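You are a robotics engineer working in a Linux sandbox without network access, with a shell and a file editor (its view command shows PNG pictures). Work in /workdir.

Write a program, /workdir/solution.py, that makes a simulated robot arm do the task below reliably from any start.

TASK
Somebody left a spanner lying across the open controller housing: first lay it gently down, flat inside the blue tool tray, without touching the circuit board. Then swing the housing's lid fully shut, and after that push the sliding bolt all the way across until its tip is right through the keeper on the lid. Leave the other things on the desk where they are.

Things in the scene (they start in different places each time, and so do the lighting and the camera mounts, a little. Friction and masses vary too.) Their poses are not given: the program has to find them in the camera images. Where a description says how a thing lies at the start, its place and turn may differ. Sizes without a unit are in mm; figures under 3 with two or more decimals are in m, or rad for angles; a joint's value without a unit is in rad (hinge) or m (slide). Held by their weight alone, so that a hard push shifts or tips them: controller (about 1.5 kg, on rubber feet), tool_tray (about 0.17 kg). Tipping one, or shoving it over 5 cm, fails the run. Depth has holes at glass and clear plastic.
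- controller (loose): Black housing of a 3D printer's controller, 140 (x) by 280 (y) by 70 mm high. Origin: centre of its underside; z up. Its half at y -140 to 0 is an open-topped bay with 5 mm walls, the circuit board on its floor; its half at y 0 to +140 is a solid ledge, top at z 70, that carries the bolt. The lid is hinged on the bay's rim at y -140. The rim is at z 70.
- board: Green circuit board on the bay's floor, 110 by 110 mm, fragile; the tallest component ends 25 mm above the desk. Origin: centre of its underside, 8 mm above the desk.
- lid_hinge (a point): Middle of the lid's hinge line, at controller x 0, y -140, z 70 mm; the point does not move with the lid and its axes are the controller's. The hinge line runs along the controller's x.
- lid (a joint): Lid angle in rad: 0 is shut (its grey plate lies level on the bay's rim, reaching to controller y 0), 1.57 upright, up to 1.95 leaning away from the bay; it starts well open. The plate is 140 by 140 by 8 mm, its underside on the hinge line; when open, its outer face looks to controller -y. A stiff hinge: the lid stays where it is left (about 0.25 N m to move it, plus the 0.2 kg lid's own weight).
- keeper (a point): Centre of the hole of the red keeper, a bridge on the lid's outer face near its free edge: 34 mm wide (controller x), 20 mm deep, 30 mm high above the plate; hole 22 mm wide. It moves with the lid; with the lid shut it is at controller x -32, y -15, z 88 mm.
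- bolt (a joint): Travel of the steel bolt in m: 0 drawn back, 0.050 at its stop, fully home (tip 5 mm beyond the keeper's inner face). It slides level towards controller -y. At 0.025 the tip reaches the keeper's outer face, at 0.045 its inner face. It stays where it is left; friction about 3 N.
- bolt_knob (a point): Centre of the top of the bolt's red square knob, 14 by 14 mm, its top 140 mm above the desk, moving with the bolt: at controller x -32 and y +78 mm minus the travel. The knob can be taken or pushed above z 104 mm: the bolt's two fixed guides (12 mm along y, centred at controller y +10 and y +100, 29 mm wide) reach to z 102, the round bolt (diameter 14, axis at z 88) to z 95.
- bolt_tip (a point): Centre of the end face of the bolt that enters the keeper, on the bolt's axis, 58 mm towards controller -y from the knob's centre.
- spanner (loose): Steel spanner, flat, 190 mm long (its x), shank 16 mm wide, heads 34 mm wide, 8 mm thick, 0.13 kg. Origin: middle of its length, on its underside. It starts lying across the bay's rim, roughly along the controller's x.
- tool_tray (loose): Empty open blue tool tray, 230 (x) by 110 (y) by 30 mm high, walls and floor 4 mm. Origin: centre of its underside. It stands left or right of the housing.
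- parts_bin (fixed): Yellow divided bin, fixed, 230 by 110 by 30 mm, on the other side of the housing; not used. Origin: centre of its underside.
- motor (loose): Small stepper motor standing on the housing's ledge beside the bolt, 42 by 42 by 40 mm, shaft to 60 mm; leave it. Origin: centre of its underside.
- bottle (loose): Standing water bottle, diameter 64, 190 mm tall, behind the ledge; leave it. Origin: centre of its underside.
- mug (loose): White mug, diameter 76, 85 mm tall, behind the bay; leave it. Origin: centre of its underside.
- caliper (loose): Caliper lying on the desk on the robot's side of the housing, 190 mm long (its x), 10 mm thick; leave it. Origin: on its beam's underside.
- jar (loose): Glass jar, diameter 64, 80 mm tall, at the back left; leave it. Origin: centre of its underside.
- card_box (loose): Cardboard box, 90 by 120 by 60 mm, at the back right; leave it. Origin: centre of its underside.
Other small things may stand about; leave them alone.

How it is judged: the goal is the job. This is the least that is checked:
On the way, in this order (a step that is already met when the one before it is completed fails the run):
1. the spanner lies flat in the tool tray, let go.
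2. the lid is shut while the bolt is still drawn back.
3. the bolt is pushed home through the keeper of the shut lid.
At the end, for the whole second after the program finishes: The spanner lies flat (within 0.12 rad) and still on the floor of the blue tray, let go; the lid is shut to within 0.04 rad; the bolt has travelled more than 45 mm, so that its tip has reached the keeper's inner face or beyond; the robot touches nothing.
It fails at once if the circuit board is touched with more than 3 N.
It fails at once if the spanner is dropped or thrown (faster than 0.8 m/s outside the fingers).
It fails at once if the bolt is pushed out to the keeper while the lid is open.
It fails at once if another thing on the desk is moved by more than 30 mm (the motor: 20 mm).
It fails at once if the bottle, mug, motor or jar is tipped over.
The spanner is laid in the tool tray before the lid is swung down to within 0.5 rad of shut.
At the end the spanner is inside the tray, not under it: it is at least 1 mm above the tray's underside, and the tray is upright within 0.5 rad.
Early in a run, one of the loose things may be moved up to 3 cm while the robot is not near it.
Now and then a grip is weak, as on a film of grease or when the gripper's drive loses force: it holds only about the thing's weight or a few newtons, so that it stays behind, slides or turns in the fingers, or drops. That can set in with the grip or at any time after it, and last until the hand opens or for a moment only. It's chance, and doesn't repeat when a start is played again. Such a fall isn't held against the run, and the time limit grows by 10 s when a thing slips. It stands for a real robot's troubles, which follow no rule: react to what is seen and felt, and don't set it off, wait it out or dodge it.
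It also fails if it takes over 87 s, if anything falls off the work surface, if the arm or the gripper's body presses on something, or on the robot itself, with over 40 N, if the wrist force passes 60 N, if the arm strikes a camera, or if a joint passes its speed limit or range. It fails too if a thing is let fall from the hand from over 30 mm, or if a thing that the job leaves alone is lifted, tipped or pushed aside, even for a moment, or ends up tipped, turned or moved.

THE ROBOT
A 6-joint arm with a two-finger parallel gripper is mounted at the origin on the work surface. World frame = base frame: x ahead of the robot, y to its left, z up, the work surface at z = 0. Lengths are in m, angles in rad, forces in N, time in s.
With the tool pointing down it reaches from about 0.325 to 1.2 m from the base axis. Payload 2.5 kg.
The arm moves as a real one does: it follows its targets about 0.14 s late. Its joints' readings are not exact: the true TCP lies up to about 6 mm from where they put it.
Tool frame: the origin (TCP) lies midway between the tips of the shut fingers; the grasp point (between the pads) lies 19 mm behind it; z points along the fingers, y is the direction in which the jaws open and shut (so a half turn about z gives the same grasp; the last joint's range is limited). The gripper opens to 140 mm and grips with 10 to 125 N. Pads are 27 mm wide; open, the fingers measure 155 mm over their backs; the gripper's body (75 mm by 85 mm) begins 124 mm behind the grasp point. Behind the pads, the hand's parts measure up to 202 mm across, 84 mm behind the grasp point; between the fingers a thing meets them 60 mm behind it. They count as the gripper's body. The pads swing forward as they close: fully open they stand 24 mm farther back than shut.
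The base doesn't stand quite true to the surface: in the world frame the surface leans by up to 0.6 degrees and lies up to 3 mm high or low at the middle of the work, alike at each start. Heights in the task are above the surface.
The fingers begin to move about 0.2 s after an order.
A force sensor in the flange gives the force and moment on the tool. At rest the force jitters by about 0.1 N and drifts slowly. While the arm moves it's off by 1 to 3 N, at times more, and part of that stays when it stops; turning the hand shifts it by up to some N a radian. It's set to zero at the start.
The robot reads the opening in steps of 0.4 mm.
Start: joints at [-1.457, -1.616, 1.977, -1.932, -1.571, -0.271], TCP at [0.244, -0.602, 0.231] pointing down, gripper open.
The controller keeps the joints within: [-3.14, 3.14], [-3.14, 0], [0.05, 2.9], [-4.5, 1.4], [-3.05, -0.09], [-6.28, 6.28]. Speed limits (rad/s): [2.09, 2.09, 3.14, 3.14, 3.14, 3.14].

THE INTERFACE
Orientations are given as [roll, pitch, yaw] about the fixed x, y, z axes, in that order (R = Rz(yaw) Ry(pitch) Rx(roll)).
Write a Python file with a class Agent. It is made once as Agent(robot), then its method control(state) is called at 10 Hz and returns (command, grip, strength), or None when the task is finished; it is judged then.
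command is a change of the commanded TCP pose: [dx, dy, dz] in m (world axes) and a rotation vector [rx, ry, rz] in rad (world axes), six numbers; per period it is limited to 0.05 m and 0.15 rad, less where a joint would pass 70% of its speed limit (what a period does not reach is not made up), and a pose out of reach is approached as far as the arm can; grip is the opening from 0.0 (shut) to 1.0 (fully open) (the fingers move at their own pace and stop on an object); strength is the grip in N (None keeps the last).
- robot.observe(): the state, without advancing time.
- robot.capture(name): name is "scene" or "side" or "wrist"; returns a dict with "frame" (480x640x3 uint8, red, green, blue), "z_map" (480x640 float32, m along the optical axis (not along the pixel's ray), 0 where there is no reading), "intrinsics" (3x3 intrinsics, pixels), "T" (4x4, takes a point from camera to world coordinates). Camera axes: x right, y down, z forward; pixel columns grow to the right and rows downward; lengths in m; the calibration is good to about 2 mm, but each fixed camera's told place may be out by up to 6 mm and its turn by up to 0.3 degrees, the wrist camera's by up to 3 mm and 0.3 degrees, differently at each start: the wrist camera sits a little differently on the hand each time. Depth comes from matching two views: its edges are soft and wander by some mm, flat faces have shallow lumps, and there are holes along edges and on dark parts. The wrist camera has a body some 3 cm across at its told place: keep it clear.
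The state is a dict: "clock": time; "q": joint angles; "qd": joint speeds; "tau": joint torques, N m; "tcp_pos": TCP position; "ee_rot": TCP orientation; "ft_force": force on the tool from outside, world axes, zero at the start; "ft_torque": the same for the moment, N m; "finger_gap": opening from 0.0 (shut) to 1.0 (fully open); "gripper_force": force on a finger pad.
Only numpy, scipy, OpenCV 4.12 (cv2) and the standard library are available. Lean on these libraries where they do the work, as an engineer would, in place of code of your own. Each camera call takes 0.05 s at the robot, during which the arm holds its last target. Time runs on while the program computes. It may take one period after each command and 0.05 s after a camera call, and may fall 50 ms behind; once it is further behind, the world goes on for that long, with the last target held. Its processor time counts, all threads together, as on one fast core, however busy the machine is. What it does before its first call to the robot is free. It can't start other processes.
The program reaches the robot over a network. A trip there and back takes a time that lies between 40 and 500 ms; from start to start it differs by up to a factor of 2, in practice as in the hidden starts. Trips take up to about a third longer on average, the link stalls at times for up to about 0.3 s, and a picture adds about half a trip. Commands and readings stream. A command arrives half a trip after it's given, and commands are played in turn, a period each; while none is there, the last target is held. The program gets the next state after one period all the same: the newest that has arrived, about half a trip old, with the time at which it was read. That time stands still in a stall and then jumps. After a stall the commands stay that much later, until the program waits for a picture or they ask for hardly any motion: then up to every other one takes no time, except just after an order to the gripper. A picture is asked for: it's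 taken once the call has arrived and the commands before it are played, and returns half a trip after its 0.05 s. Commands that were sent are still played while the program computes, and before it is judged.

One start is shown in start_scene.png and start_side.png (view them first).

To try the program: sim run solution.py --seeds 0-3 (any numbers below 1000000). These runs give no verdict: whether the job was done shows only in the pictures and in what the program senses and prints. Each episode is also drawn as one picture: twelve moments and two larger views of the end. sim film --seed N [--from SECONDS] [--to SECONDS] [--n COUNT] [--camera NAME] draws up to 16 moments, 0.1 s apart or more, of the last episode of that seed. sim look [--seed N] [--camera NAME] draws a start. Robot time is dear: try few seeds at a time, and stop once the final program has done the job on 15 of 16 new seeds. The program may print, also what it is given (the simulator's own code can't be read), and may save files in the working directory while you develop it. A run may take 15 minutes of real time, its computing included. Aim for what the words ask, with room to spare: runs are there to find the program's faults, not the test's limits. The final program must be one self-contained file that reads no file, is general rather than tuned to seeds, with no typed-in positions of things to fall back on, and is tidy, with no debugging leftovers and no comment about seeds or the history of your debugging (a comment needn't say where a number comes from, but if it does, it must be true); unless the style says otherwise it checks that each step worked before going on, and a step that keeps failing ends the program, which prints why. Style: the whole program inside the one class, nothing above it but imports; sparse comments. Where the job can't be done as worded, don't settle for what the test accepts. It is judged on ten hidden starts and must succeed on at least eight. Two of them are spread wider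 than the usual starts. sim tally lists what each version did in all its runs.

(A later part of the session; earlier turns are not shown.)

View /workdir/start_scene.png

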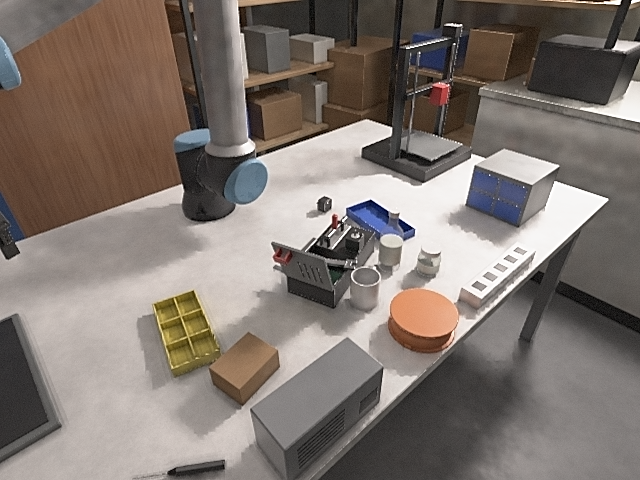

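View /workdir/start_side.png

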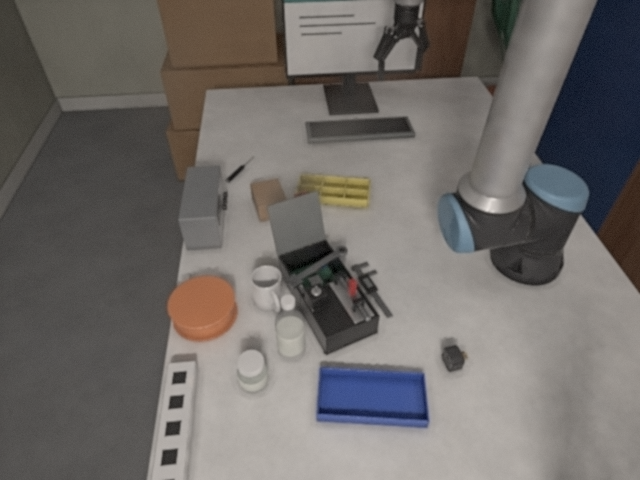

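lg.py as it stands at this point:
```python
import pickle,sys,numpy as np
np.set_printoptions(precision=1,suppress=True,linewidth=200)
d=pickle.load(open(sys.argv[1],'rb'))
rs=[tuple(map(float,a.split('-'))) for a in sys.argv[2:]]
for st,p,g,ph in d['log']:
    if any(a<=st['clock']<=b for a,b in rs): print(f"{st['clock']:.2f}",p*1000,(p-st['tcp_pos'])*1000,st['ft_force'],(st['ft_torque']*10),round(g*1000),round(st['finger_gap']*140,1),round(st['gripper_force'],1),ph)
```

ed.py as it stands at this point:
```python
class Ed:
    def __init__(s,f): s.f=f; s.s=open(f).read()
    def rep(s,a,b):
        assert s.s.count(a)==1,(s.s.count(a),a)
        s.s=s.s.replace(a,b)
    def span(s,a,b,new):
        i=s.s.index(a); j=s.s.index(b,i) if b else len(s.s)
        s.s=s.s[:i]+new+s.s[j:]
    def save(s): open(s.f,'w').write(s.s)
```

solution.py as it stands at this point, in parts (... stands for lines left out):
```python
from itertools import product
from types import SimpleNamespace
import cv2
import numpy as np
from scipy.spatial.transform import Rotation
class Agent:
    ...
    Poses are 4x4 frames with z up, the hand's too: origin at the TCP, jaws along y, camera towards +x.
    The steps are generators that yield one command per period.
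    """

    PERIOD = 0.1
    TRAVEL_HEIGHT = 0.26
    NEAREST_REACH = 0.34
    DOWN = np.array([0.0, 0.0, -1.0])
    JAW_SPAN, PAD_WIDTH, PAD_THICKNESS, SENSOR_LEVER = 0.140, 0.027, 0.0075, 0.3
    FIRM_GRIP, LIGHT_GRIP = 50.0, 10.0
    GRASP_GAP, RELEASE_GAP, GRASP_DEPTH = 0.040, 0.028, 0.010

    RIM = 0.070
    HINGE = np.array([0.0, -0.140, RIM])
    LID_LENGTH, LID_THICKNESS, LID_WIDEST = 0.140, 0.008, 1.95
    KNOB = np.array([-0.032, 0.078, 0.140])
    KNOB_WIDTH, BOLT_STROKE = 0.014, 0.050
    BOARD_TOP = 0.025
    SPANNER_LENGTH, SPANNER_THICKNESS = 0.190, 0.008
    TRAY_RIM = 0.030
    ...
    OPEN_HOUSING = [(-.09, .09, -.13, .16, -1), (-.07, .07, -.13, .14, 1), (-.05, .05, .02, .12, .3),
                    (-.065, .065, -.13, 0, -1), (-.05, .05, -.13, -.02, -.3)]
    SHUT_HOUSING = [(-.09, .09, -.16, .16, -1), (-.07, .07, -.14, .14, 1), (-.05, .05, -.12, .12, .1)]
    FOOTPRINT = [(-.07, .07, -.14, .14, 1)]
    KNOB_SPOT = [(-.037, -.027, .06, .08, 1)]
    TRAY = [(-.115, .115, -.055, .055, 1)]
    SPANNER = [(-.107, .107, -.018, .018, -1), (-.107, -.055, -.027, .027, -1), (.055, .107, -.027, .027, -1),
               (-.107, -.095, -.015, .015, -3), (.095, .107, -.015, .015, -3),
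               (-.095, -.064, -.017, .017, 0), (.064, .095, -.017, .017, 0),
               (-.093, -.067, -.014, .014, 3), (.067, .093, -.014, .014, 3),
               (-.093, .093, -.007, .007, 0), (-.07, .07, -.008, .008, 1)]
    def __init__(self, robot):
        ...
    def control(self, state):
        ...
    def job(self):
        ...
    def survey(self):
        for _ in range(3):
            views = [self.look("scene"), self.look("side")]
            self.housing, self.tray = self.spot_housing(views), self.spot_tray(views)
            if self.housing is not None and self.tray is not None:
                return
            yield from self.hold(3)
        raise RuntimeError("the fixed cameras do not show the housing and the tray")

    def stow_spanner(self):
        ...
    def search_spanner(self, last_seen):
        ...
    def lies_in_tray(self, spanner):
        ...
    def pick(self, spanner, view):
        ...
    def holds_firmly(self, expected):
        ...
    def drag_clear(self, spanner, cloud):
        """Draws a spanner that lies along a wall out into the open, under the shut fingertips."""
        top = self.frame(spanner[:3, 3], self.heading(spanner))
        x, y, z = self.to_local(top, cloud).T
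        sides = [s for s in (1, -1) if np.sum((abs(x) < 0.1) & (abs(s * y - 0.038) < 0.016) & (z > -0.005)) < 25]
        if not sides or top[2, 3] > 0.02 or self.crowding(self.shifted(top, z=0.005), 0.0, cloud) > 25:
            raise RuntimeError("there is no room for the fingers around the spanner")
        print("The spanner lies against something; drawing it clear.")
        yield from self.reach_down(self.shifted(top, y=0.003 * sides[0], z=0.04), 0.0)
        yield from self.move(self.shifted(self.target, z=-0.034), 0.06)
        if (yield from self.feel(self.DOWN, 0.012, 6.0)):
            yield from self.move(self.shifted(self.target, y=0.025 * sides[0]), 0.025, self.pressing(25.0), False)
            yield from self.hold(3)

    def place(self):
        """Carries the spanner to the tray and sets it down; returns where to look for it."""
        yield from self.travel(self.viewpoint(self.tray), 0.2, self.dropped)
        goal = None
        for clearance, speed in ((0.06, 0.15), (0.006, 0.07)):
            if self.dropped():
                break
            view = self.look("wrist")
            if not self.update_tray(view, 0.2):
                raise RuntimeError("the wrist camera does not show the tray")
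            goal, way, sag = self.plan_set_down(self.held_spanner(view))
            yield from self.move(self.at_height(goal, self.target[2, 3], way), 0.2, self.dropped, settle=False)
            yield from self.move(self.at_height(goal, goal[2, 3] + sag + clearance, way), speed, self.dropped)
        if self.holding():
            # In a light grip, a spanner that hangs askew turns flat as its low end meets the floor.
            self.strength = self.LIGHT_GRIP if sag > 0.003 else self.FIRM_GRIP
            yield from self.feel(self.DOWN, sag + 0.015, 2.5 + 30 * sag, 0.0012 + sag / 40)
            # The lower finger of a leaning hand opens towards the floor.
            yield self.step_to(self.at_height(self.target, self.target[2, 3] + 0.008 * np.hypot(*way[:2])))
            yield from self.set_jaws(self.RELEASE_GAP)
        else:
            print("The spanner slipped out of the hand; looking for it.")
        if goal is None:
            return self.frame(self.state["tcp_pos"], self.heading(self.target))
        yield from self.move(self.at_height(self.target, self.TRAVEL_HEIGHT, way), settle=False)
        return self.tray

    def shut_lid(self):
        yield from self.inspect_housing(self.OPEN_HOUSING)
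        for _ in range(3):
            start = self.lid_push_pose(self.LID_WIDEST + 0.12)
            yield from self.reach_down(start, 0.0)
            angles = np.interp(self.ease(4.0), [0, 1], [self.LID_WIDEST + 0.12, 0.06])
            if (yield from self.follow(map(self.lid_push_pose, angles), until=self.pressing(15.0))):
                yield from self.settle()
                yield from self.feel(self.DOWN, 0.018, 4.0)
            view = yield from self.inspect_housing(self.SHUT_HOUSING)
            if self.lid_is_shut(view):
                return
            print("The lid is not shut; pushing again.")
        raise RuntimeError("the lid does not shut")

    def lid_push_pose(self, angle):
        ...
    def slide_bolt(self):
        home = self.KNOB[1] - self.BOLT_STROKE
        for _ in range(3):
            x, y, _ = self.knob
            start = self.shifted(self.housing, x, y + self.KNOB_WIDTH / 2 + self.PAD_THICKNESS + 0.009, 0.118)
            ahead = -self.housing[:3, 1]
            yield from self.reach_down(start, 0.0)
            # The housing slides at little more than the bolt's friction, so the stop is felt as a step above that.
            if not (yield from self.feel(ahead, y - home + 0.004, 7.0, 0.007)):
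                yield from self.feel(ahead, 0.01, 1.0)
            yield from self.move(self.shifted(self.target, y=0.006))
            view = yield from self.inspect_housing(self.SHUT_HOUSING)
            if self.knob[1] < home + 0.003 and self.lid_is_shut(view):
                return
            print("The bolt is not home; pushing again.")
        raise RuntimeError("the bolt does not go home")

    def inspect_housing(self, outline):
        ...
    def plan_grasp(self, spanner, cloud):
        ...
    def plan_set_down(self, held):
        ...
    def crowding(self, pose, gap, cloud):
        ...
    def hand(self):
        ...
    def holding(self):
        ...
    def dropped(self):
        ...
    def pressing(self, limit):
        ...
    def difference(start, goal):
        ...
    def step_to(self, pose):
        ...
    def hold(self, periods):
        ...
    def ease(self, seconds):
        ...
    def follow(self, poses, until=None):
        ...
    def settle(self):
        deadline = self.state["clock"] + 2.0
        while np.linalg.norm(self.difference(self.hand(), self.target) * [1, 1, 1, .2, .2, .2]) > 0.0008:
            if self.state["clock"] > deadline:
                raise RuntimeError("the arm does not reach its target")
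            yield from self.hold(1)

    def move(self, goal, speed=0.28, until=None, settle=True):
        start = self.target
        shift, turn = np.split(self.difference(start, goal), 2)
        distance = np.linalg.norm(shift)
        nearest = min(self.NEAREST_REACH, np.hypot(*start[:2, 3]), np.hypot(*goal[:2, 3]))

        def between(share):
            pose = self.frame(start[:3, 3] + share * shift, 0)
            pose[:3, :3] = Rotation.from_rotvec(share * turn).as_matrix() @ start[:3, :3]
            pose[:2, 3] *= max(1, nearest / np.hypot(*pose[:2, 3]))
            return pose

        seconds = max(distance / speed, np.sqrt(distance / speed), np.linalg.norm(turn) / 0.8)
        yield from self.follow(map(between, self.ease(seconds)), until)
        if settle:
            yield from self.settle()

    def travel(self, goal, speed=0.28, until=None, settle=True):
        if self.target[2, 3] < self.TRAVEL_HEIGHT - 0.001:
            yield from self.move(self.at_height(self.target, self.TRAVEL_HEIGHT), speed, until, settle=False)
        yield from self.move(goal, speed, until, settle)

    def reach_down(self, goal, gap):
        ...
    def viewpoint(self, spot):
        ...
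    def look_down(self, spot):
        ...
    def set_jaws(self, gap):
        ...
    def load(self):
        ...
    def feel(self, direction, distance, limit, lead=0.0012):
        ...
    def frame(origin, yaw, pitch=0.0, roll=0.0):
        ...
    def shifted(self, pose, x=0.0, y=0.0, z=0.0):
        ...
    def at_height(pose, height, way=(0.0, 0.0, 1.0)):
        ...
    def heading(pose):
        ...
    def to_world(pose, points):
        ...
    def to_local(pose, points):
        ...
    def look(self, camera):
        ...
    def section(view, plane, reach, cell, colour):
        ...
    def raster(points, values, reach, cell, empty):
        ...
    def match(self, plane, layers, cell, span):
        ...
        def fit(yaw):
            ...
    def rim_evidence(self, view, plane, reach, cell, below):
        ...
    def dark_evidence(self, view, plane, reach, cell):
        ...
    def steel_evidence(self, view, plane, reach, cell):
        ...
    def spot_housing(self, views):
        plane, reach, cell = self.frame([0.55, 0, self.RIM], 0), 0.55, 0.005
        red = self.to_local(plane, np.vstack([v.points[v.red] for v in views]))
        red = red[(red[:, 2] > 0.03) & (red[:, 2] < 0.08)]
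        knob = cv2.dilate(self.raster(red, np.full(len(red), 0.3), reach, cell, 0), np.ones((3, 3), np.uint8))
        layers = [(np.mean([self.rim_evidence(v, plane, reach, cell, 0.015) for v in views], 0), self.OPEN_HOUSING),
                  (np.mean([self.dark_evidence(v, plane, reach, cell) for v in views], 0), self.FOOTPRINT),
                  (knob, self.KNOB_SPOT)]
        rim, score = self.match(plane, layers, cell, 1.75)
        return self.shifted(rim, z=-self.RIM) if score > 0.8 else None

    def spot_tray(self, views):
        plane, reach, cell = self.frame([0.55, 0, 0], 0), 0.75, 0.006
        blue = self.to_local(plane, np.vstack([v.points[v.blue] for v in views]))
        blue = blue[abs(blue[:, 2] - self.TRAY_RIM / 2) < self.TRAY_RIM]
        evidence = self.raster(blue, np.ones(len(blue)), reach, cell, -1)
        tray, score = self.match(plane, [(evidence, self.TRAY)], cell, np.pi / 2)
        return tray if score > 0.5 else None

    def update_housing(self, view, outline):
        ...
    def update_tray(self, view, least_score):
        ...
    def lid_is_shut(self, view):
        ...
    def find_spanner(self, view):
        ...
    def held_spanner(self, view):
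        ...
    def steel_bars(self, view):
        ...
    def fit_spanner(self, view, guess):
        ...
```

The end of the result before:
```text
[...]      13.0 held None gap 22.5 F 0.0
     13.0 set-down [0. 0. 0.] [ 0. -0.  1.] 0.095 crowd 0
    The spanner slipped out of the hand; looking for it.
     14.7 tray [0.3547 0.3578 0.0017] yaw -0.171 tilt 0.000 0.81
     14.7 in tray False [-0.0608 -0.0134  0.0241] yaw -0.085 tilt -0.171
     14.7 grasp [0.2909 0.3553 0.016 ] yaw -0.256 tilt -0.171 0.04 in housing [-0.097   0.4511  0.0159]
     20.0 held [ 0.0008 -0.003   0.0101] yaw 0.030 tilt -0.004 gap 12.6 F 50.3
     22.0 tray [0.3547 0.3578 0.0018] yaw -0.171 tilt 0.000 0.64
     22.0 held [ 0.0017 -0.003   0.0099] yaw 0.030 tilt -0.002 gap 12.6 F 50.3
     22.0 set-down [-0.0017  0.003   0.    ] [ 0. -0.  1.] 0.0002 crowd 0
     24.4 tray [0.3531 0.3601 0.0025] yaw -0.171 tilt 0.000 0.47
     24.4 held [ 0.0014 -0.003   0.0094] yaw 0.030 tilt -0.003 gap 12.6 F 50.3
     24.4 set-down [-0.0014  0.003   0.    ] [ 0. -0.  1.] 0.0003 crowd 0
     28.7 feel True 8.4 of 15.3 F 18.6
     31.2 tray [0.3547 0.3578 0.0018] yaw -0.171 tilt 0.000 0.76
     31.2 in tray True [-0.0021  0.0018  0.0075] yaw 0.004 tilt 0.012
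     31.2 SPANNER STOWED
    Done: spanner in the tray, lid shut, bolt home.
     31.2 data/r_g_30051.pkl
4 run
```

```bash
cd /workdir; python3 lg.py data/r_tilt_46298.pkl 18.6-21 | cut -c1-120; python3 - <<'E'
from ed import Ed
e=Ed('solution.py')
e.rep("((0.06, 0.15), (0.006, 0.07))","((0.06, 0.15), (0.011, 0.07))")
e.rep("self.feel(self.DOWN, sag + 0.015, 2.5 + 30 * sag, 0.0012 + sag / 40)","self.feel(self.DOWN, sag + 0.02, min(2.5 + 300 * sag, 8.0), 0.0013 + sag / 60)")
e.rep("        seconds = max(distance / speed, np.sqrt(distance / speed), np.linalg.norm(turn) / 0.8)","        speed = min(speed, 0.75 * nearest)\n        seconds = max(distance / speed, np.sqrt(distance / speed), np.linalg.norm(turn) / 0.6)")
e.rep('''                yield from self.settle()
                yield from self.feel(self.DOWN, 0.018''','''                yield from self.hold(3)
                yield from self.feel(self.DOWN, 0.018''')
e.span("            # The housing slides","            yield from self.move(self.shifted(self.target, y=0.006))",'''            free = self.load()
            # The housing slides at little more than the bolt's friction, so the stop is felt as a step above that.
            if not (yield from self.feel(ahead, y - home + 0.004, 6.0, 0.007)):
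                sliding = (free - self.load()) @ ahead > 1.5
                yield from self.feel(ahead, 0.01, 1.0 if sliding else 5.0)
''')
e.rep("    DOWN = np.array","    SEARCH_CENTRE = (0.55, 0.0)\n    DOWN = np.array")
e.rep("self.frame([0.55, 0, self.RIM], 0)","self.frame([*self.SEARCH_CENTRE, self.RIM], 0)")
e.rep("self.frame([0.55, 0, 0], 0)","self.frame([*self.SEARCH_CENTRE, 0], 0)")
e.rep("def move(self, goal, speed=0.28","def move(self, goal, speed=0.25")
e.rep("def travel(self, goal, speed=0.28","def travel(self, goal, speed=0.25")
e.save()
E
cat solution.py; awk 'length>120' solution.py
```

```text
18.64 [ 393.8 -463.6   30.8] [ 0.  -0.1 -1.6] [-1.2  0.2 -0.8] [ -2.5 -13.    0. ] 0 13.0 50.4 feel
18.74 [ 393.8 -463.6   30.2] [ 0.  -0.1 -1.6] [-0.9  0.4 -0.4] [ -2.5 -13.    0. ] 0 13.0 50.4 feel
18.84 [ 393.8 -463.6   29.6] [ 0.  -0.1 -1.6] [-1.1  0.1 -0.6] [ -2.5 -13.    0.1] 0 13.0 50.4 feel
18.94 [ 393.8 -463.6   29. ] [ 0.  -0.1 -1.6] [-1.3  0.3 -0.9] [ -2.5 -13.    0. ] 0 13.0 50.4 feel
19.04 [ 393.8 -463.6   28.5] [ 0.  -0.1 -1.6] [-1.1  0.4 -0.8] [ -2.6 -13.    0.1] 0 13.0 50.4 feel
19.14 [ 393.8 -463.6   27.9] [ 0.  -0.1 -1.6] [-1.4  0.3 -0.7] [ -2.5 -12.9   0.1] 0 13.0 50.4 feel
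19.24 [ 393.8 -463.6   27.3] [ 0.  -0.1 -1.6] [-1.1  0.6 -1. ] [ -2.6 -13.    0. ] 0 13.0 50.4 feel
19.34 [ 393.8 -463.6   26.7] [ 0.  -0.1 -1.6] [-1.4  0.9 -0.6] [ -2.5 -13.   -0. ] 0 13.0 50.4 feel
19.43 [ 393.8 -463.6   26.1] [ 0.  -0.1 -1.7] [-1.3  0.2 -0.4] [ -2.5 -13.    0.1] 0 13.0 50.4 feel
19.54 [ 393.8 -463.6   25.5] [ 0.  -0.1 -1.6] [-1.5  0.3 -0.9] [ -2.6 -13.    0.1] 0 13.0 50.4 feel
19.64 [ 393.8 -463.6   24.9] [ 0.  -0.1 -1.6] [-1.   0.5 -0.7] [ -2.5 -12.9   0.1] 0 13.0 50.4 feel
19.74 [ 393.8 -463.6   24.3] [ 0.  -0.1 -1.6] [-0.9 -0.1 -0.3] [ -2.5 -12.9   0. ] 0 13.0 50.4 feel
19.84 [ 393.8 -463.6   23.8] [ 0.  -0.1 -1.6] [-1.1 -0.  -0.5] [ -2.5 -12.9   0.1] 0 13.0 50.4 feel
19.94 [ 393.8 -463.6   23.2] [ 0.  -0.1 -1.6] [-1.1  0.1 -0.2] [ -2.4 -12.9   0.1] 0 13.0 50.4 feel
20.01 [ 393.8 -463.6   22.7] [ 0.  -0.1 -1.8] [-1.  -0.1  0.3] [ -2.3 -12.6   0.1] 0 13.0 50.3 feel
20.14 [ 393.8 -463.6   22.1] [-0.  -0.  -1.6] [-0.5  0.6  1.1] [-1.2 -9.9 -0.5] 0 13.0 50.4 feel
20.24 [ 393.8 -463.6   23.2] [-0.  0.  0.] [-0.2  0.7  2.2] [-0.2 -7.6 -1. ] 0 13.0 50.5 feel
20.34 [ 393.8 -463.6   23.2] [-0.1  0.1  0.5] [-0.   1.   3.7] [ 0.6 -5.3 -1.2] 0 13.0 50.6 
20.44 [ 393.8 -463.6   23.2] [-0.1  0.1  0.5] [-0.   0.9  3.7] [ 0.3 -4.5 -1. ] 28 13.0 50.7 
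20.54 [ 393.8 -463.6   23.2] [-0.   0.1  0.1] [-1.   0.7  2.1] [-0.7 -5.  -0.3] 28 13.0 50.5 
20.64 [ 393.8 -463.6   23.2] [-0.  0. -0.] [-1.   0.4  1.4] [-1.3 -5.7  0.1] 28 13.0 50.4 
20.74 [ 393.8 -463.6   23.2] [ 0.  0. -0.] [-1.   0.1 -0.1] [ -2.4 -11.3   0.1] 28 19.0 0.0 
20.84 [ 393.8 -463.6   29. ] [-0.   0.   5.8] [-0.6  0.1 -0.3] [ -2.3 -11.3   0. ] 28 28.0 0.0 
20.94 [ 393.8 -463.6   45.8] [-0.   0.  22.6] [-0.8  0.1 -0.1] [ -2.3 -11.2   0. ] 28 28.0 0.0 
from itertools import product
from types import SimpleNamespace

import cv2
import numpy as np
from scipy.spatial.transform import Rotation


class Agent:
    """Lays the spanner in the tray, shuts the lid and slides the bolt home.

    Poses are 4x4 frames with z up, the hand's too: origin at the TCP, jaws along y, camera towards +x.
    The steps are generators that yield one command per period.
    """

    PERIOD = 0.1
    TRAVEL_HEIGHT = 0.26
    NEAREST_REACH = 0.34
    SEARCH_CENTRE = (0.55, 0.0)
    DOWN = np.array([0.0, 0.0, -1.0])
    JAW_SPAN, PAD_WIDTH, PAD_THICKNESS, SENSOR_LEVER = 0.140, 0.027, 0.0075, 0.3
    FIRM_GRIP, LIGHT_GRIP = 50.0, 10.0
    GRASP_GAP, RELEASE_GAP, GRASP_DEPTH = 0.040, 0.028, 0.010

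    RIM = 0.070
    HINGE = np.array([0.0, -0.140, RIM])
    LID_LENGTH, LID_THICKNESS, LID_WIDEST = 0.140, 0.008, 1.95
    KNOB = np.array([-0.032, 0.078, 0.140])
    KNOB_WIDTH, BOLT_STROKE = 0.014, 0.050
    BOARD_TOP = 0.025
    SPANNER_LENGTH, SPANNER_THICKNESS = 0.190, 0.008
    TRAY_RIM = 0.030

    # Outlines are rectangles (x0, x1, y0, y1, weight); later ones paint over earlier ones.
    OPEN_HOUSING = [(-.09, .09, -.13, .16, -1), (-.07, .07, -.13, .14, 1), (-.05, .05, .02, .12, .3),
                    (-.065, .065, -.13, 0, -1), (-.05, .05, -.13, -.02, -.3)]
    SHUT_HOUSING = [(-.09, .09, -.16, .16, -1), (-.07, .07, -.14, .14, 1), (-.05, .05, -.12, .12, .1)]
    FOOTPRINT = [(-.07, .07, -.14, .14, 1)]
    KNOB_SPOT = [(-.037, -.027, .06, .08, 1)]
    TRAY = [(-.115, .115, -.055, .055, 1)]
    SPANNER = [(-.107, .107, -.018, .018, -1), (-.107, -.055, -.027, .027, -1), (.055, .107, -.027, .027, -1),
               (-.107, -.095, -.015, .015, -3), (.095, .107, -.015, .015, -3),
               (-.095, -.064, -.017, .017, 0), (.064, .095, -.017, .017, 0),
               (-.093, -.067, -.014, .014, 3), (.067, .093, -.014, .014, 3),
               (-.093, .093, -.007, .007, 0), (-.07, .07, -.008, .008, 1)]

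    def __init__(self, robot):
        cv2.setNumThreads(1)
        self.robot = robot
        self.state = self.target = self.housing = self.tray = self.knob = None
        self.tall_things = np.empty((0, 3))
        self.gap, self.strength = self.JAW_SPAN, self.FIRM_GRIP
        self.steps = self.job()

    def control(self, state):
        self.state = state
        try:
            command = next(self.steps, None)
        except RuntimeError as reason:
            print(f"Stopped: {reason}")
            return None
        return None if command is None else (command, self.gap / self.JAW_SPAN, self.strength)

    # The job

    def job(self):
        self.target = self.hand()
        yield from self.survey()
        yield from self.stow_spanner()
        yield from self.shut_lid()
        yield from self.slide_bolt()
        print("Done: spanner in the tray, lid shut, bolt home.")

    def survey(self):
        for _ in range(3):
            views = [self.look("scene"), self.look("side")]
            self.housing, self.tray = self.spot_housing(views), self.spot_tray(views)
            if self.housing is not None and self.tray is not None:
                return
            yield from self.hold(3)
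        raise RuntimeError("the fixed cameras do not show the housing and the tray")

    def stow_spanner(self):
        view = yield from self.inspect_housing(self.OPEN_HOUSING)
        spanner, last_seen = self.find_spanner(view), self.housing
        for attempt in range(6):
            if spanner is None:
                spanner, view = yield from self.search_spanner(last_seen)
            if self.lies_in_tray(spanner):
                return
            if attempt == 5:
                raise RuntimeError("the spanner could not be laid flat in the tray")
            last_seen = spanner
            if (yield from self.pick(spanner, view)):
                last_seen = yield from self.place()
            spanner = None

    def search_spanner(self, last_seen):
        spots = [last_seen, self.housing, self.tray, self.shifted(last_seen, x=0.14), self.shifted(last_seen, x=-0.14)]
        for spot in spots:
            view = yield from self.look_down(spot)
            self.update_tray(view, 0.6)
            self.update_housing(view, self.OPEN_HOUSING)
            spanner = self.find_spanner(view)
            if spanner is not None:
                return spanner, view
        raise RuntimeError("the spanner is nowhere to be seen")

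    def lies_in_tray(self, spanner):
        x, y, z = self.to_local(self.tray, self.to_world(spanner, [[-0.09, 0, 0], [0.09, 0, 0]])).T
        return all(abs(x) < 0.115) and all(abs(y) < 0.055) and all(abs(z - self.SPANNER_THICKNESS) < 0.005)

    def pick(self, spanner, view):
        """Takes the spanner by its shank; True if it hangs firmly just above where it lay."""
        cloud = np.vstack([view.cloud, self.tall_things])
        cloud = cloud[np.linalg.norm(cloud[:, :2] - spanner[:2, 3], axis=1) < 0.2]
        grasp, gap = self.plan_grasp(spanner, cloud)
        if grasp is None:
            yield from self.drag_clear(spanner, cloud)
            return False
        yield from self.reach_down(self.shifted(grasp, z=0.075), gap)
        again, score = self.fit_spanner(self.look("wrist"), spanner)
        if score < 0.3 or np.linalg.norm(self.to_local(spanner, again[:3, 3]) * [0.4, 1, 1]) > 0.006:
            print("The spanner is not where it was seen; looking again.")
            return False
        grasp = self.shifted(grasp, z=self.to_local(spanner, again[:3, 3])[2])
        creep = next((d for d in (0, 0.012) if not self.crowding(self.shifted(grasp, z=d - 0.01), gap, cloud)), 0.03)
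        yield from self.move(self.shifted(grasp, z=creep), 0.1)
        if creep and (yield from self.feel(-grasp[:3, 2], creep, 3.0, 0.0018)):
            yield from self.move(self.shifted(self.target, z=0.002))
        grasp = self.target
        self.strength = self.FIRM_GRIP
        yield from self.set_jaws(0.0)
        if self.holding():
            yield from self.move(self.at_height(grasp, grasp[2, 3] + 0.02), 0.04)
            if self.holds_firmly(np.linalg.inv(grasp) @ again):
                return True
            if self.holding():
                yield from self.feel(self.DOWN, 0.02, 2.0, 0.003)
        print("The spanner did not come up firmly; taking it again.")
        yield from self.set_jaws(gap)
        yield from self.move(self.shifted(self.target, z=0.075), settle=False)
        return False

    def holds_firmly(self, expected):
        held = self.held_spanner(self.look("wrist"))
        if held is None or self.dropped() or self.state["gripper_force"] < 0.7 * self.strength:
            return False
        slip = np.linalg.inv(expected) @ held
        return slip[2, 3] > -0.004 and abs(slip[2, 0]) < 0.15

    def drag_clear(self, spanner, cloud):
        """Draws a spanner that lies along a wall out into the open, under the shut fingertips."""
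        top = self.frame(spanner[:3, 3], self.heading(spanner))
        x, y, z = self.to_local(top, cloud).T
        sides = [s for s in (1, -1) if np.sum((abs(x) < 0.1) & (abs(s * y - 0.038) < 0.016) & (z > -0.005)) < 25]
        if not sides or top[2, 3] > 0.02 or self.crowding(self.shifted(top, z=0.005), 0.0, cloud) > 25:
            raise RuntimeError("there is no room for the fingers around the spanner")
        print("The spanner lies against something; drawing it clear.")
        yield from self.reach_down(self.shifted(top, y=0.003 * sides[0], z=0.04), 0.0)
        yield from self.move(self.shifted(self.target, z=-0.034), 0.06)
        if (yield from self.feel(self.DOWN, 0.012, 6.0)):
            yield from self.move(self.shifted(self.target, y=0.025 * sides[0]), 0.025, self.pressing(25.0), False)
            yield from self.hold(3)

    def place(self):
        """Carries the spanner to the tray and sets it down; returns where to look for it."""
        yield from self.travel(self.viewpoint(self.tray), 0.2, self.dropped)
        goal = None
        for clearance, speed in ((0.06, 0.15), (0.011, 0.07)):
            if self.dropped():
                break
            view = self.look("wrist")
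            if not self.update_tray(view, 0.2):
                raise RuntimeError("the wrist camera does not show the tray")
            goal, way, sag = self.plan_set_down(self.held_spanner(view))
            yield from self.move(self.at_height(goal, self.target[2, 3], way), 0.2, self.dropped, settle=False)
            yield from self.move(self.at_height(goal, goal[2, 3] + sag + clearance, way), speed, self.dropped)
        if self.holding():
            # In a light grip, a spanner that hangs askew turns flat as its low end meets the floor.
            self.strength = self.LIGHT_GRIP if sag > 0.003 else self.FIRM_GRIP
            yield from self.feel(self.DOWN, sag + 0.02, min(2.5 + 300 * sag, 8.0), 0.0013 + sag / 60)
            # The lower finger of a leaning hand opens towards the floor.
            yield self.step_to(self.at_height(self.target, self.target[2, 3] + 0.008 * np.hypot(*way[:2])))
            yield from self.set_jaws(self.RELEASE_GAP)
        else:
            print("The spanner slipped out of the hand; looking for it.")
        if goal is None:
            return self.frame(self.state["tcp_pos"], self.heading(self.target))
        yield from self.move(self.at_height(self.target, self.TRAVEL_HEIGHT, way), settle=False)
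        return self.tray

    def shut_lid(self):
        yield from self.inspect_housing(self.OPEN_HOUSING)
        for _ in range(3):
            start = self.lid_push_pose(self.LID_WIDEST + 0.12)
            yield from self.reach_down(start, 0.0)
            angles = np.interp(self.ease(4.0), [0, 1], [self.LID_WIDEST + 0.12, 0.06])
            if (yield from self.follow(map(self.lid_push_pose, angles), until=self.pressing(15.0))):
                yield from self.hold(3)
                yield from self.feel(self.DOWN, 0.018, 4.0)
            view = yield from self.inspect_housing(self.SHUT_HOUSING)
            if self.lid_is_shut(view):
                return
            print("The lid is not shut; pushing again.")
        raise RuntimeError("the lid does not shut")

    def lid_push_pose(self, angle):
        """Shut fingertips on the lid's outer face, beside the keeper and just below the free edge."""
        overlap = 0.018
        if angle > np.pi / 2:
            y, z = self.LID_LENGTH * np.cos(angle), self.LID_LENGTH * np.sin(angle) - overlap
        else:
            y, z = (self.LID_LENGTH - overlap) * np.array([np.cos(angle), np.sin(angle)])
        z += self.LID_THICKNESS * np.cos(angle)
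        y -= self.LID_THICKNESS * np.sin(angle) + self.PAD_THICKNESS
        return self.shifted(self.housing, *(self.HINGE + [0.018, y, z]))

    def slide_bolt(self):
        home = self.KNOB[1] - self.BOLT_STROKE
        for _ in range(3):
            x, y, _ = self.knob
            start = self.shifted(self.housing, x, y + self.KNOB_WIDTH / 2 + self.PAD_THICKNESS + 0.009, 0.118)
            ahead = -self.housing[:3, 1]
            yield from self.reach_down(start, 0.0)
            free = self.load()
            # The housing slides at little more than the bolt's friction, so the stop is felt as a step above that.
            if not (yield from self.feel(ahead, y - home + 0.004, 6.0, 0.007)):
                sliding = (free - self.load()) @ ahead > 1.5
                yield from self.feel(ahead, 0.01, 1.0 if sliding else 5.0)
            yield from self.move(self.shifted(self.target, y=0.006))
            view = yield from self.inspect_housing(self.SHUT_HOUSING)
            if self.knob[1] < home + 0.003 and self.lid_is_shut(view):
                return
            print("The bolt is not home; pushing again.")
        raise RuntimeError("the bolt does not go home")

    def inspect_housing(self, outline):
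        for _ in range(3):
            view = yield from self.look_down(self.shifted(self.housing, x=0.01, y=-0.03))
            if self.update_housing(view, outline):
                return view
        raise RuntimeError("the wrist camera does not show the housing")

    # Planning

    def plan_grasp(self, spanner, cloud):
        """Hand pose and opening on the shank with the most room, as near the middle as possible."""
        slope = np.arcsin(spanner[2, 0])
        slope = 0.0 if abs(slope) < 0.03 else np.clip(slope, -0.6, 0.6)
        options = []
        for along, gap, lean in product(np.arange(-3, 4) * 0.015, (self.GRASP_GAP, 0.028), (1, 0)):
            top = self.frame(self.to_world(spanner, [along, 0, 0]), self.heading(spanner), -slope * lean)
            grasp = self.shifted(top, z=-self.GRASP_DEPTH)
< truncated lines 279-397 >
...(*pose[:2, 3]))
        return pose

    def look_down(self, spot):
        yield from self.travel(self.at_height(self.target, self.TRAVEL_HEIGHT), settle=False)
        self.gap = self.JAW_SPAN
        yield from self.move(self.viewpoint(spot))
        yield from self.set_jaws(self.JAW_SPAN)
        return self.look("wrist")

    def set_jaws(self, gap):
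        self.gap = gap
        deadline = self.state["clock"] + 2.0
        pressed = 0
        while abs(self.state["finger_gap"] * self.JAW_SPAN - gap) > 0.002 and pressed < 2:
            if self.state["clock"] > deadline:
                return
            yield from self.hold(1)
            pressed += gap == 0 and self.state["gripper_force"] > 0.6 * self.strength

    def load(self):
        """Force on the fingertips; sideways it is taken from the moment, which is far less noisy."""
        moment = self.state["ft_torque"] / self.SENSOR_LEVER
        return np.array([-moment[1], moment[0], self.state["ft_force"][2]])

    def feel(self, direction, distance, limit, lead=0.0012):
        """Creeps on until the resistance has grown by `limit` (True) or the distance is used up (False).

        The target never leads the measured pose by more than `lead`, which bounds the force whatever the delay.
        """
        rest = np.zeros(3)
        for _ in range(3):
            yield from self.hold(1)
            rest += self.load() / 3
        start = self.target
        deadline = self.state["clock"] + 2.0 + distance / lead
        sent = 0.0
        while self.state["clock"] < deadline:
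            done = (self.state["tcp_pos"] - start[:3, 3]) @ direction
            touched = (rest - self.load()) @ direction > limit
            if not touched and done > distance - 0.0004:
                return False
            sent = done if touched else max(sent, min(distance, done + lead, sent + lead / 3))
            pose = start.copy()
            pose[:3, 3] += sent * direction
            yield self.step_to(pose)
            if touched:
                return True
        return True

    # Geometry

    @staticmethod
    def frame(origin, yaw, pitch=0.0, roll=0.0):
        pose = np.eye(4)
        pose[:3, :3] = Rotation.from_euler("xyz", [roll, pitch, yaw]).as_matrix()
        pose[:3, 3] = origin
        return pose

    def shifted(self, pose, x=0.0, y=0.0, z=0.0):
        return pose @ self.frame([x, y, z], 0)

    @staticmethod
    def at_height(pose, height, way=(0.0, 0.0, 1.0)):
        pose = pose.copy()
        pose[:3, 3] += (height - pose[2, 3]) / way[2] * np.asarray(way)
        return pose

    @staticmethod
    def heading(pose):
        return np.arctan2(pose[1, 0], pose[0, 0])

    @staticmethod
    def to_world(pose, points):
        return np.asarray(points) @ pose[:3, :3].T + pose[:3, 3]

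    @staticmethod
    def to_local(pose, points):
        return (np.asarray(points) - pose[:3, 3]) @ pose[:3, :3]

    # Vision

    def look(self, camera):
        shot = self.robot.capture(camera)
        depth, lens, pose = shot["z_map"], shot["intrinsics"], shot["T"]
        rows, cols = np.indices(depth.shape, np.float32)
        points = cv2.transform(cv2.merge([cols * depth, rows * depth, depth]),
                               np.c_[pose[:3, :3] @ np.linalg.inv(lens), pose[:3, 3]])
        x, y, z = cv2.split(cv2.transform(points, np.linalg.inv(self.hand())[:3]))
        own = (depth > 0) & (z > -0.006) & (abs(x) < np.where(z < 0.055, 0.018, 0.045)) & (abs(y) < 0.11)
        valid = (depth > 0) & (cv2.dilate(own.astype(np.uint8), np.ones((13, 13), np.uint8)) == 0)
        solid = valid & (cv2.morphologyEx(depth, cv2.MORPH_GRADIENT, np.ones((3, 3), np.uint8)) < 0.025)
        colour = cv2.blur(shot["frame"], (3, 3))
        samples = colour[::8, ::8].reshape(-1, 3).astype(float)
        desk = np.median(samples[samples.sum(1) >= np.percentile(samples.sum(1), 70)], axis=0)
        hue, saturation, value = cv2.split(cv2.cvtColor(cv2.transform(colour, np.diag(200 / desk)), cv2.COLOR_RGB2HSV))
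        return SimpleNamespace(
            lens=lens, pose=pose, points=points, valid=valid, cloud=points[::2, ::2][solid[::2, ::2]],
            red=valid & ((hue < 7) | (hue > 168)) & (saturation > 80) & (value > 40),
            blue=valid & (hue > 100) & (hue < 126) & (saturation > 45) & (value > 30),
            grey=valid & ((saturation < 55) | (value < 45)), dark=value < 125)

    @staticmethod
    def section(view, plane, reach, cell, colour):
        """For the rays through a square grid on the plane: validity, colour mask and height of what they hit."""
        n = round(reach / cell)
        grid = np.array([[cell, 0, -n * cell], [0, cell, -n * cell], [0, 0, 0], [0, 0, 1]])
        warp = view.lens @ (np.linalg.inv(view.pose) @ plane)[:3] @ grid
        height = cv2.transform(view.points, np.linalg.inv(plane)[2:3])
        valid, colour, height = (cv2.warpPerspective(image, warp, (2 * n + 1, 2 * n + 1),
                                                     flags=cv2.INTER_NEAREST | cv2.WARP_INVERSE_MAP)
                                 for image in (view.valid.view(np.uint8), colour.view(np.uint8), height))
        return valid > 0, colour > 0, height

    @staticmethod
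    def raster(points, values, reach, cell, empty):
        n = round(reach / cell)
        index = np.rint(points[:, :2] / cell).astype(int) + n
        inside = ((index >= 0) & (index <= 2 * n)).all(1)
        image = np.full((2 * n + 1, 2 * n + 1), empty, np.float32)
        np.maximum.at(image, (index[inside, 1], index[inside, 0]), values[inside].astype(np.float32))
        return image

    def match(self, plane, layers, cell, span):
        """Best pose on the plane, turned by at most `span`, of outlines on grids of +1/0/-1 evidence."""
        half = int(max(np.hypot(max(-r[0], r[1]), max(-r[2], r[3])) for _, rs in layers for r in rs) / cell) + 1
        axis = np.arange(-half, half + 1) * cell
        pairs = []
        for evidence, outline in layers:
            template = np.zeros((len(axis), len(axis)), np.float32)
            for x0, x1, y0, y1, weight in outline:
                cover = np.outer(*(np.clip(np.minimum(axis - low, high - axis) / cell + 0.5, 0, 1)
                                   for low, high in ((y0, y1), (x0, x1))))
                template += cover * (weight - template)
            pairs.append((evidence.astype(np.float32), template / abs(template).sum()))

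        def fit(yaw):
            turn = cv2.getRotationMatrix2D((half, half), -np.degrees(yaw), 1)
            scores = sum(cv2.filter2D(evidence, -1, cv2.warpAffine(template, turn, template.shape),
                                      borderType=cv2.BORDER_CONSTANT) for evidence, template in pairs)
            _, best, _, spot = cv2.minMaxLoc(scores)
            return best, yaw, *(np.array(spot) - len(scores) // 2) * cell

        rough = max(map(fit, np.arange(-span, span + 0.01, 0.07)))[1]
        score, yaw, x, y = max(map(fit, rough + np.arange(-0.04, 0.045, 0.01)))
        return plane @ self.frame([x, y, 0], yaw), score

    def rim_evidence(self, view, plane, reach, cell, below):
        valid, grey, height = self.section(view, plane, reach, cell, view.grey)
        return (valid & (height < 0.015)) * np.where(grey & (height > -below), 1, -1)

    def dark_evidence(self, view, plane, reach, cell):
        valid, dark, height = self.section(view, plane, reach, cell, view.dark)
        return (valid & (height < 0.015)) * np.where(dark & (height > -self.RIM + 0.005), 1, -1 * (height < -0.05))

    def steel_evidence(self, view, plane, reach, cell):
        valid, grey, height = self.section(view, plane, reach, cell, view.grey)
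        return (valid & (height < 0.02)) * np.where(grey & (abs(height) < 0.0045), 1, -1)

    def spot_housing(self, views):
        plane, reach, cell = self.frame([*self.SEARCH_CENTRE, self.RIM], 0), 0.55, 0.005
        red = self.to_local(plane, np.vstack([v.points[v.red] for v in views]))
        red = red[(red[:, 2] > 0.03) & (red[:, 2] < 0.08)]
        knob = cv2.dilate(self.raster(red, np.full(len(red), 0.3), reach, cell, 0), np.ones((3, 3), np.uint8))
        layers = [(np.mean([self.rim_evidence(v, plane, reach, cell, 0.015) for v in views], 0), self.OPEN_HOUSING),
                  (np.mean([self.dark_evidence(v, plane, reach, cell) for v in views], 0), self.FOOTPRINT),
                  (knob, self.KNOB_SPOT)]
        rim, score = self.match(plane, layers, cell, 1.75)
        return self.shifted(rim, z=-self.RIM) if score > 0.8 else None

    def spot_tray(self, views):
        plane, reach, cell = self.frame([*self.SEARCH_CENTRE, 0], 0), 0.75, 0.006
        blue = self.to_local(plane, np.vstack([v.points[v.blue] for v in views]))
        blue = blue[abs(blue[:, 2] - self.TRAY_RIM / 2) < self.TRAY_RIM]
        evidence = self.raster(blue, np.ones(len(blue)), reach, cell, -1)
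        tray, score = self.match(plane, [(evidence, self.TRAY)], cell, np.pi / 2)
        return tray if score > 0.5 else None

    def update_housing(self, view, outline):
        """Refits the housing's pose and the knob's place on it."""
        plane = self.shifted(self.housing, z=self.RIM)
        rim, score = self.match(plane, [(self.rim_evidence(view, plane, 0.24, 0.002, 0.025), outline)], 0.002, 0.28)
        x, y, z = self.to_local(rim, view.cloud).T
        ledge = z[(x > 0) & (x < 0.06) & (y > 0.01) & (y < 0.13) & (abs(z) < 0.012)]
        if score < 0.5 or len(ledge) < 100:
            return False
        housing = self.shifted(rim, z=np.median(ledge) - self.RIM)
        red = self.to_local(housing, view.points[view.red])
        knob = red[(abs(red - self.KNOB + [0, self.BOLT_STROKE / 2, 0]) < [0.015, 0.045, 0.006]).all(1)]
        if len(knob) < 30:
            return False
        self.housing, self.knob = housing, np.percentile(knob, [5, 95], axis=0).mean(0)
        self.tall_things = view.cloud[view.cloud[:, 2] > 0.09]
        return True

    def update_tray(self, view, least_score):
        """Refits the tray's pose, with the origin on its inner floor."""
        plane = self.at_height(self.tray, self.TRAY_RIM)
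        valid, blue, height = self.section(view, plane, 0.22, 0.002, view.blue)
        evidence = (valid & (height < 0.03)) * np.where(blue, 1, -1)
        rim, score = self.match(plane, [(evidence, self.TRAY)], 0.002, 0.35)
        x, y, z = self.to_local(rim, view.points[view.blue]).T
        floor = z[(abs(x) < 0.095) & (abs(y) < 0.04) & (z < 0)]
        if score < least_score or len(floor) < 300:
            return False
        self.tray = self.shifted(rim, z=np.median(floor))
        return True

    def lid_is_shut(self, view):
        x, y, z = self.to_local(self.housing, view.cloud).T
        edge = z[(x > 0) & (x < 0.06) & (y > -0.035) & (y < -0.01)]
        return len(edge) > 50 and abs(np.median(edge) - self.RIM - self.LID_THICKNESS) < 0.002

    def find_spanner(self, view):
        """Frame on the middle of the spanner's upper face, wherever and however it lies."""
        fits = []
        for bar in self.steel_bars(view):
            fits.append(self.fit_spanner(view, bar))
            if fits[-1][1] > 0.7:
                break
        spanner, score = max(fits, key=lambda f: f[1], default=(None, 0))
        return spanner if score > 0.5 else None

    def held_spanner(self, view):
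        """The spanner's pose in the hand's frame."""
        spanner, score = self.fit_spanner(view, self.shifted(self.hand(), x=0.01, z=self.GRASP_DEPTH))
        held = np.linalg.inv(self.hand()) @ spanner
        return held if score > 0.15 and np.linalg.norm(held[:3, 3]) < 0.07 else None

    def steel_bars(self, view):
        """Frames on the likeliest raised steel strips of the shank's width."""
        reach, cell = 0.33, 0.002
        level = self.frame([*view.pose[:2, 3], 0], 0)
        points = self.to_local(level, view.points[view.valid])
        coloured, unseen = -0.5, -1.0
        top = self.raster(points, np.where(view.grey[view.valid], points[:, 2], coloured), reach, cell, unseen)
        top = cv2.medianBlur(top, 3)
        n = len(top) // 2
        found = []
        for yaw in np.arange(-np.pi / 2, np.pi / 2, np.pi / 40):
            turned = cv2.warpAffine(top, cv2.getRotationMatrix2D((n, n), np.degrees(yaw), 1), top.shape,
                                    flags=cv2.INTER_NEAREST, borderValue=unseen)
            crest = cv2.erode(turned, np.ones((5, 1), np.uint8))
            flank = np.maximum(np.roll(turned, 7, 0), np.roll(turned, -7, 0))
            ridge = (crest > coloured) & (flank > unseen) & (crest - flank > 0.004) & (turned - crest < 0.004)
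            scores = cv2.blur(ridge.astype(np.float32), (55, 3))
            for _ in range(3):
                _, best, _, (col, row) = cv2.minMaxLoc(scores)
                cv2.circle(scores, (col, row), 25, 0, -1)
                near = np.s_[row, max(col - 27, 0):col + 28]
                if best > 0.25 and ridge[near].any():
                    height = np.median(turned[near][ridge[near]])
                    found.append((best, self.shifted(self.frame(level[:3, 3], yaw), (col - n) * cell, (row - n) * cell, height)))
        bars = []
        for _, bar in sorted(found, key=lambda f: np.linalg.norm(f[1][:2, 3] - level[:2, 3]) - f[0]):
            if not any((abs(self.to_local(other, bar[:3, 3])) < [0.09, 0.015, 0.03]).all() for other in bars):
                bars.append(bar)
        return bars[:7]

    def fit_spanner(self, view, guess):
        points = view.points[view.grey]
        for _ in range(2):
            level = self.frame(guess[:3, 3], self.heading(guess))
            x, y, z = self.to_local(level, points).T
            strip = (abs(x) < 0.055) & (abs(y) < 0.004) & (abs(z) < 0.008 + 1.5 * abs(x))
            if strip.sum() < 100:
                return guess, 0
            millimetres = np.c_[x[strip], z[strip]].astype(np.float32) * 1000
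            run, rise, x0, z0 = cv2.fitLine(millimetres, cv2.DIST_WELSCH, 0, 0.01, 0.01).ravel()
            plane = level @ self.frame([x0 / 1000, 0, z0 / 1000], 0, -np.arctan(rise / run))
            evidence = self.steel_evidence(view, plane, 0.17, 0.0015)
            guess, score = self.match(plane, [(evidence, self.SPANNER)], 0.0015, 0.07)
        # A plain bar or an edge fits nearly as well, but lacks a head's cheeks or runs on past the ends.
        evidence = self.steel_evidence(view, guess, 0.11, 0.001)
        y, x = np.mgrid[-110:111, -110:111] / 1000
        for end, side in product((-1, 1), repeat=2):
            cheek = (abs(x - 0.08 * end) < 0.008) & (abs(y - 0.0105 * side) < 0.002)
            beyond = (x * end > 0.1) & (abs(y) < 0.007)
            if evidence[cheek].mean() < -0.5 or evidence[beyond].mean() > 0.5:
                return guess, 0
        return guess, score
                    found.append((best, self.shifted(self.frame(level[:3, 3], yaw), (col - n) * cell, (row - n) * cell, height)))
```

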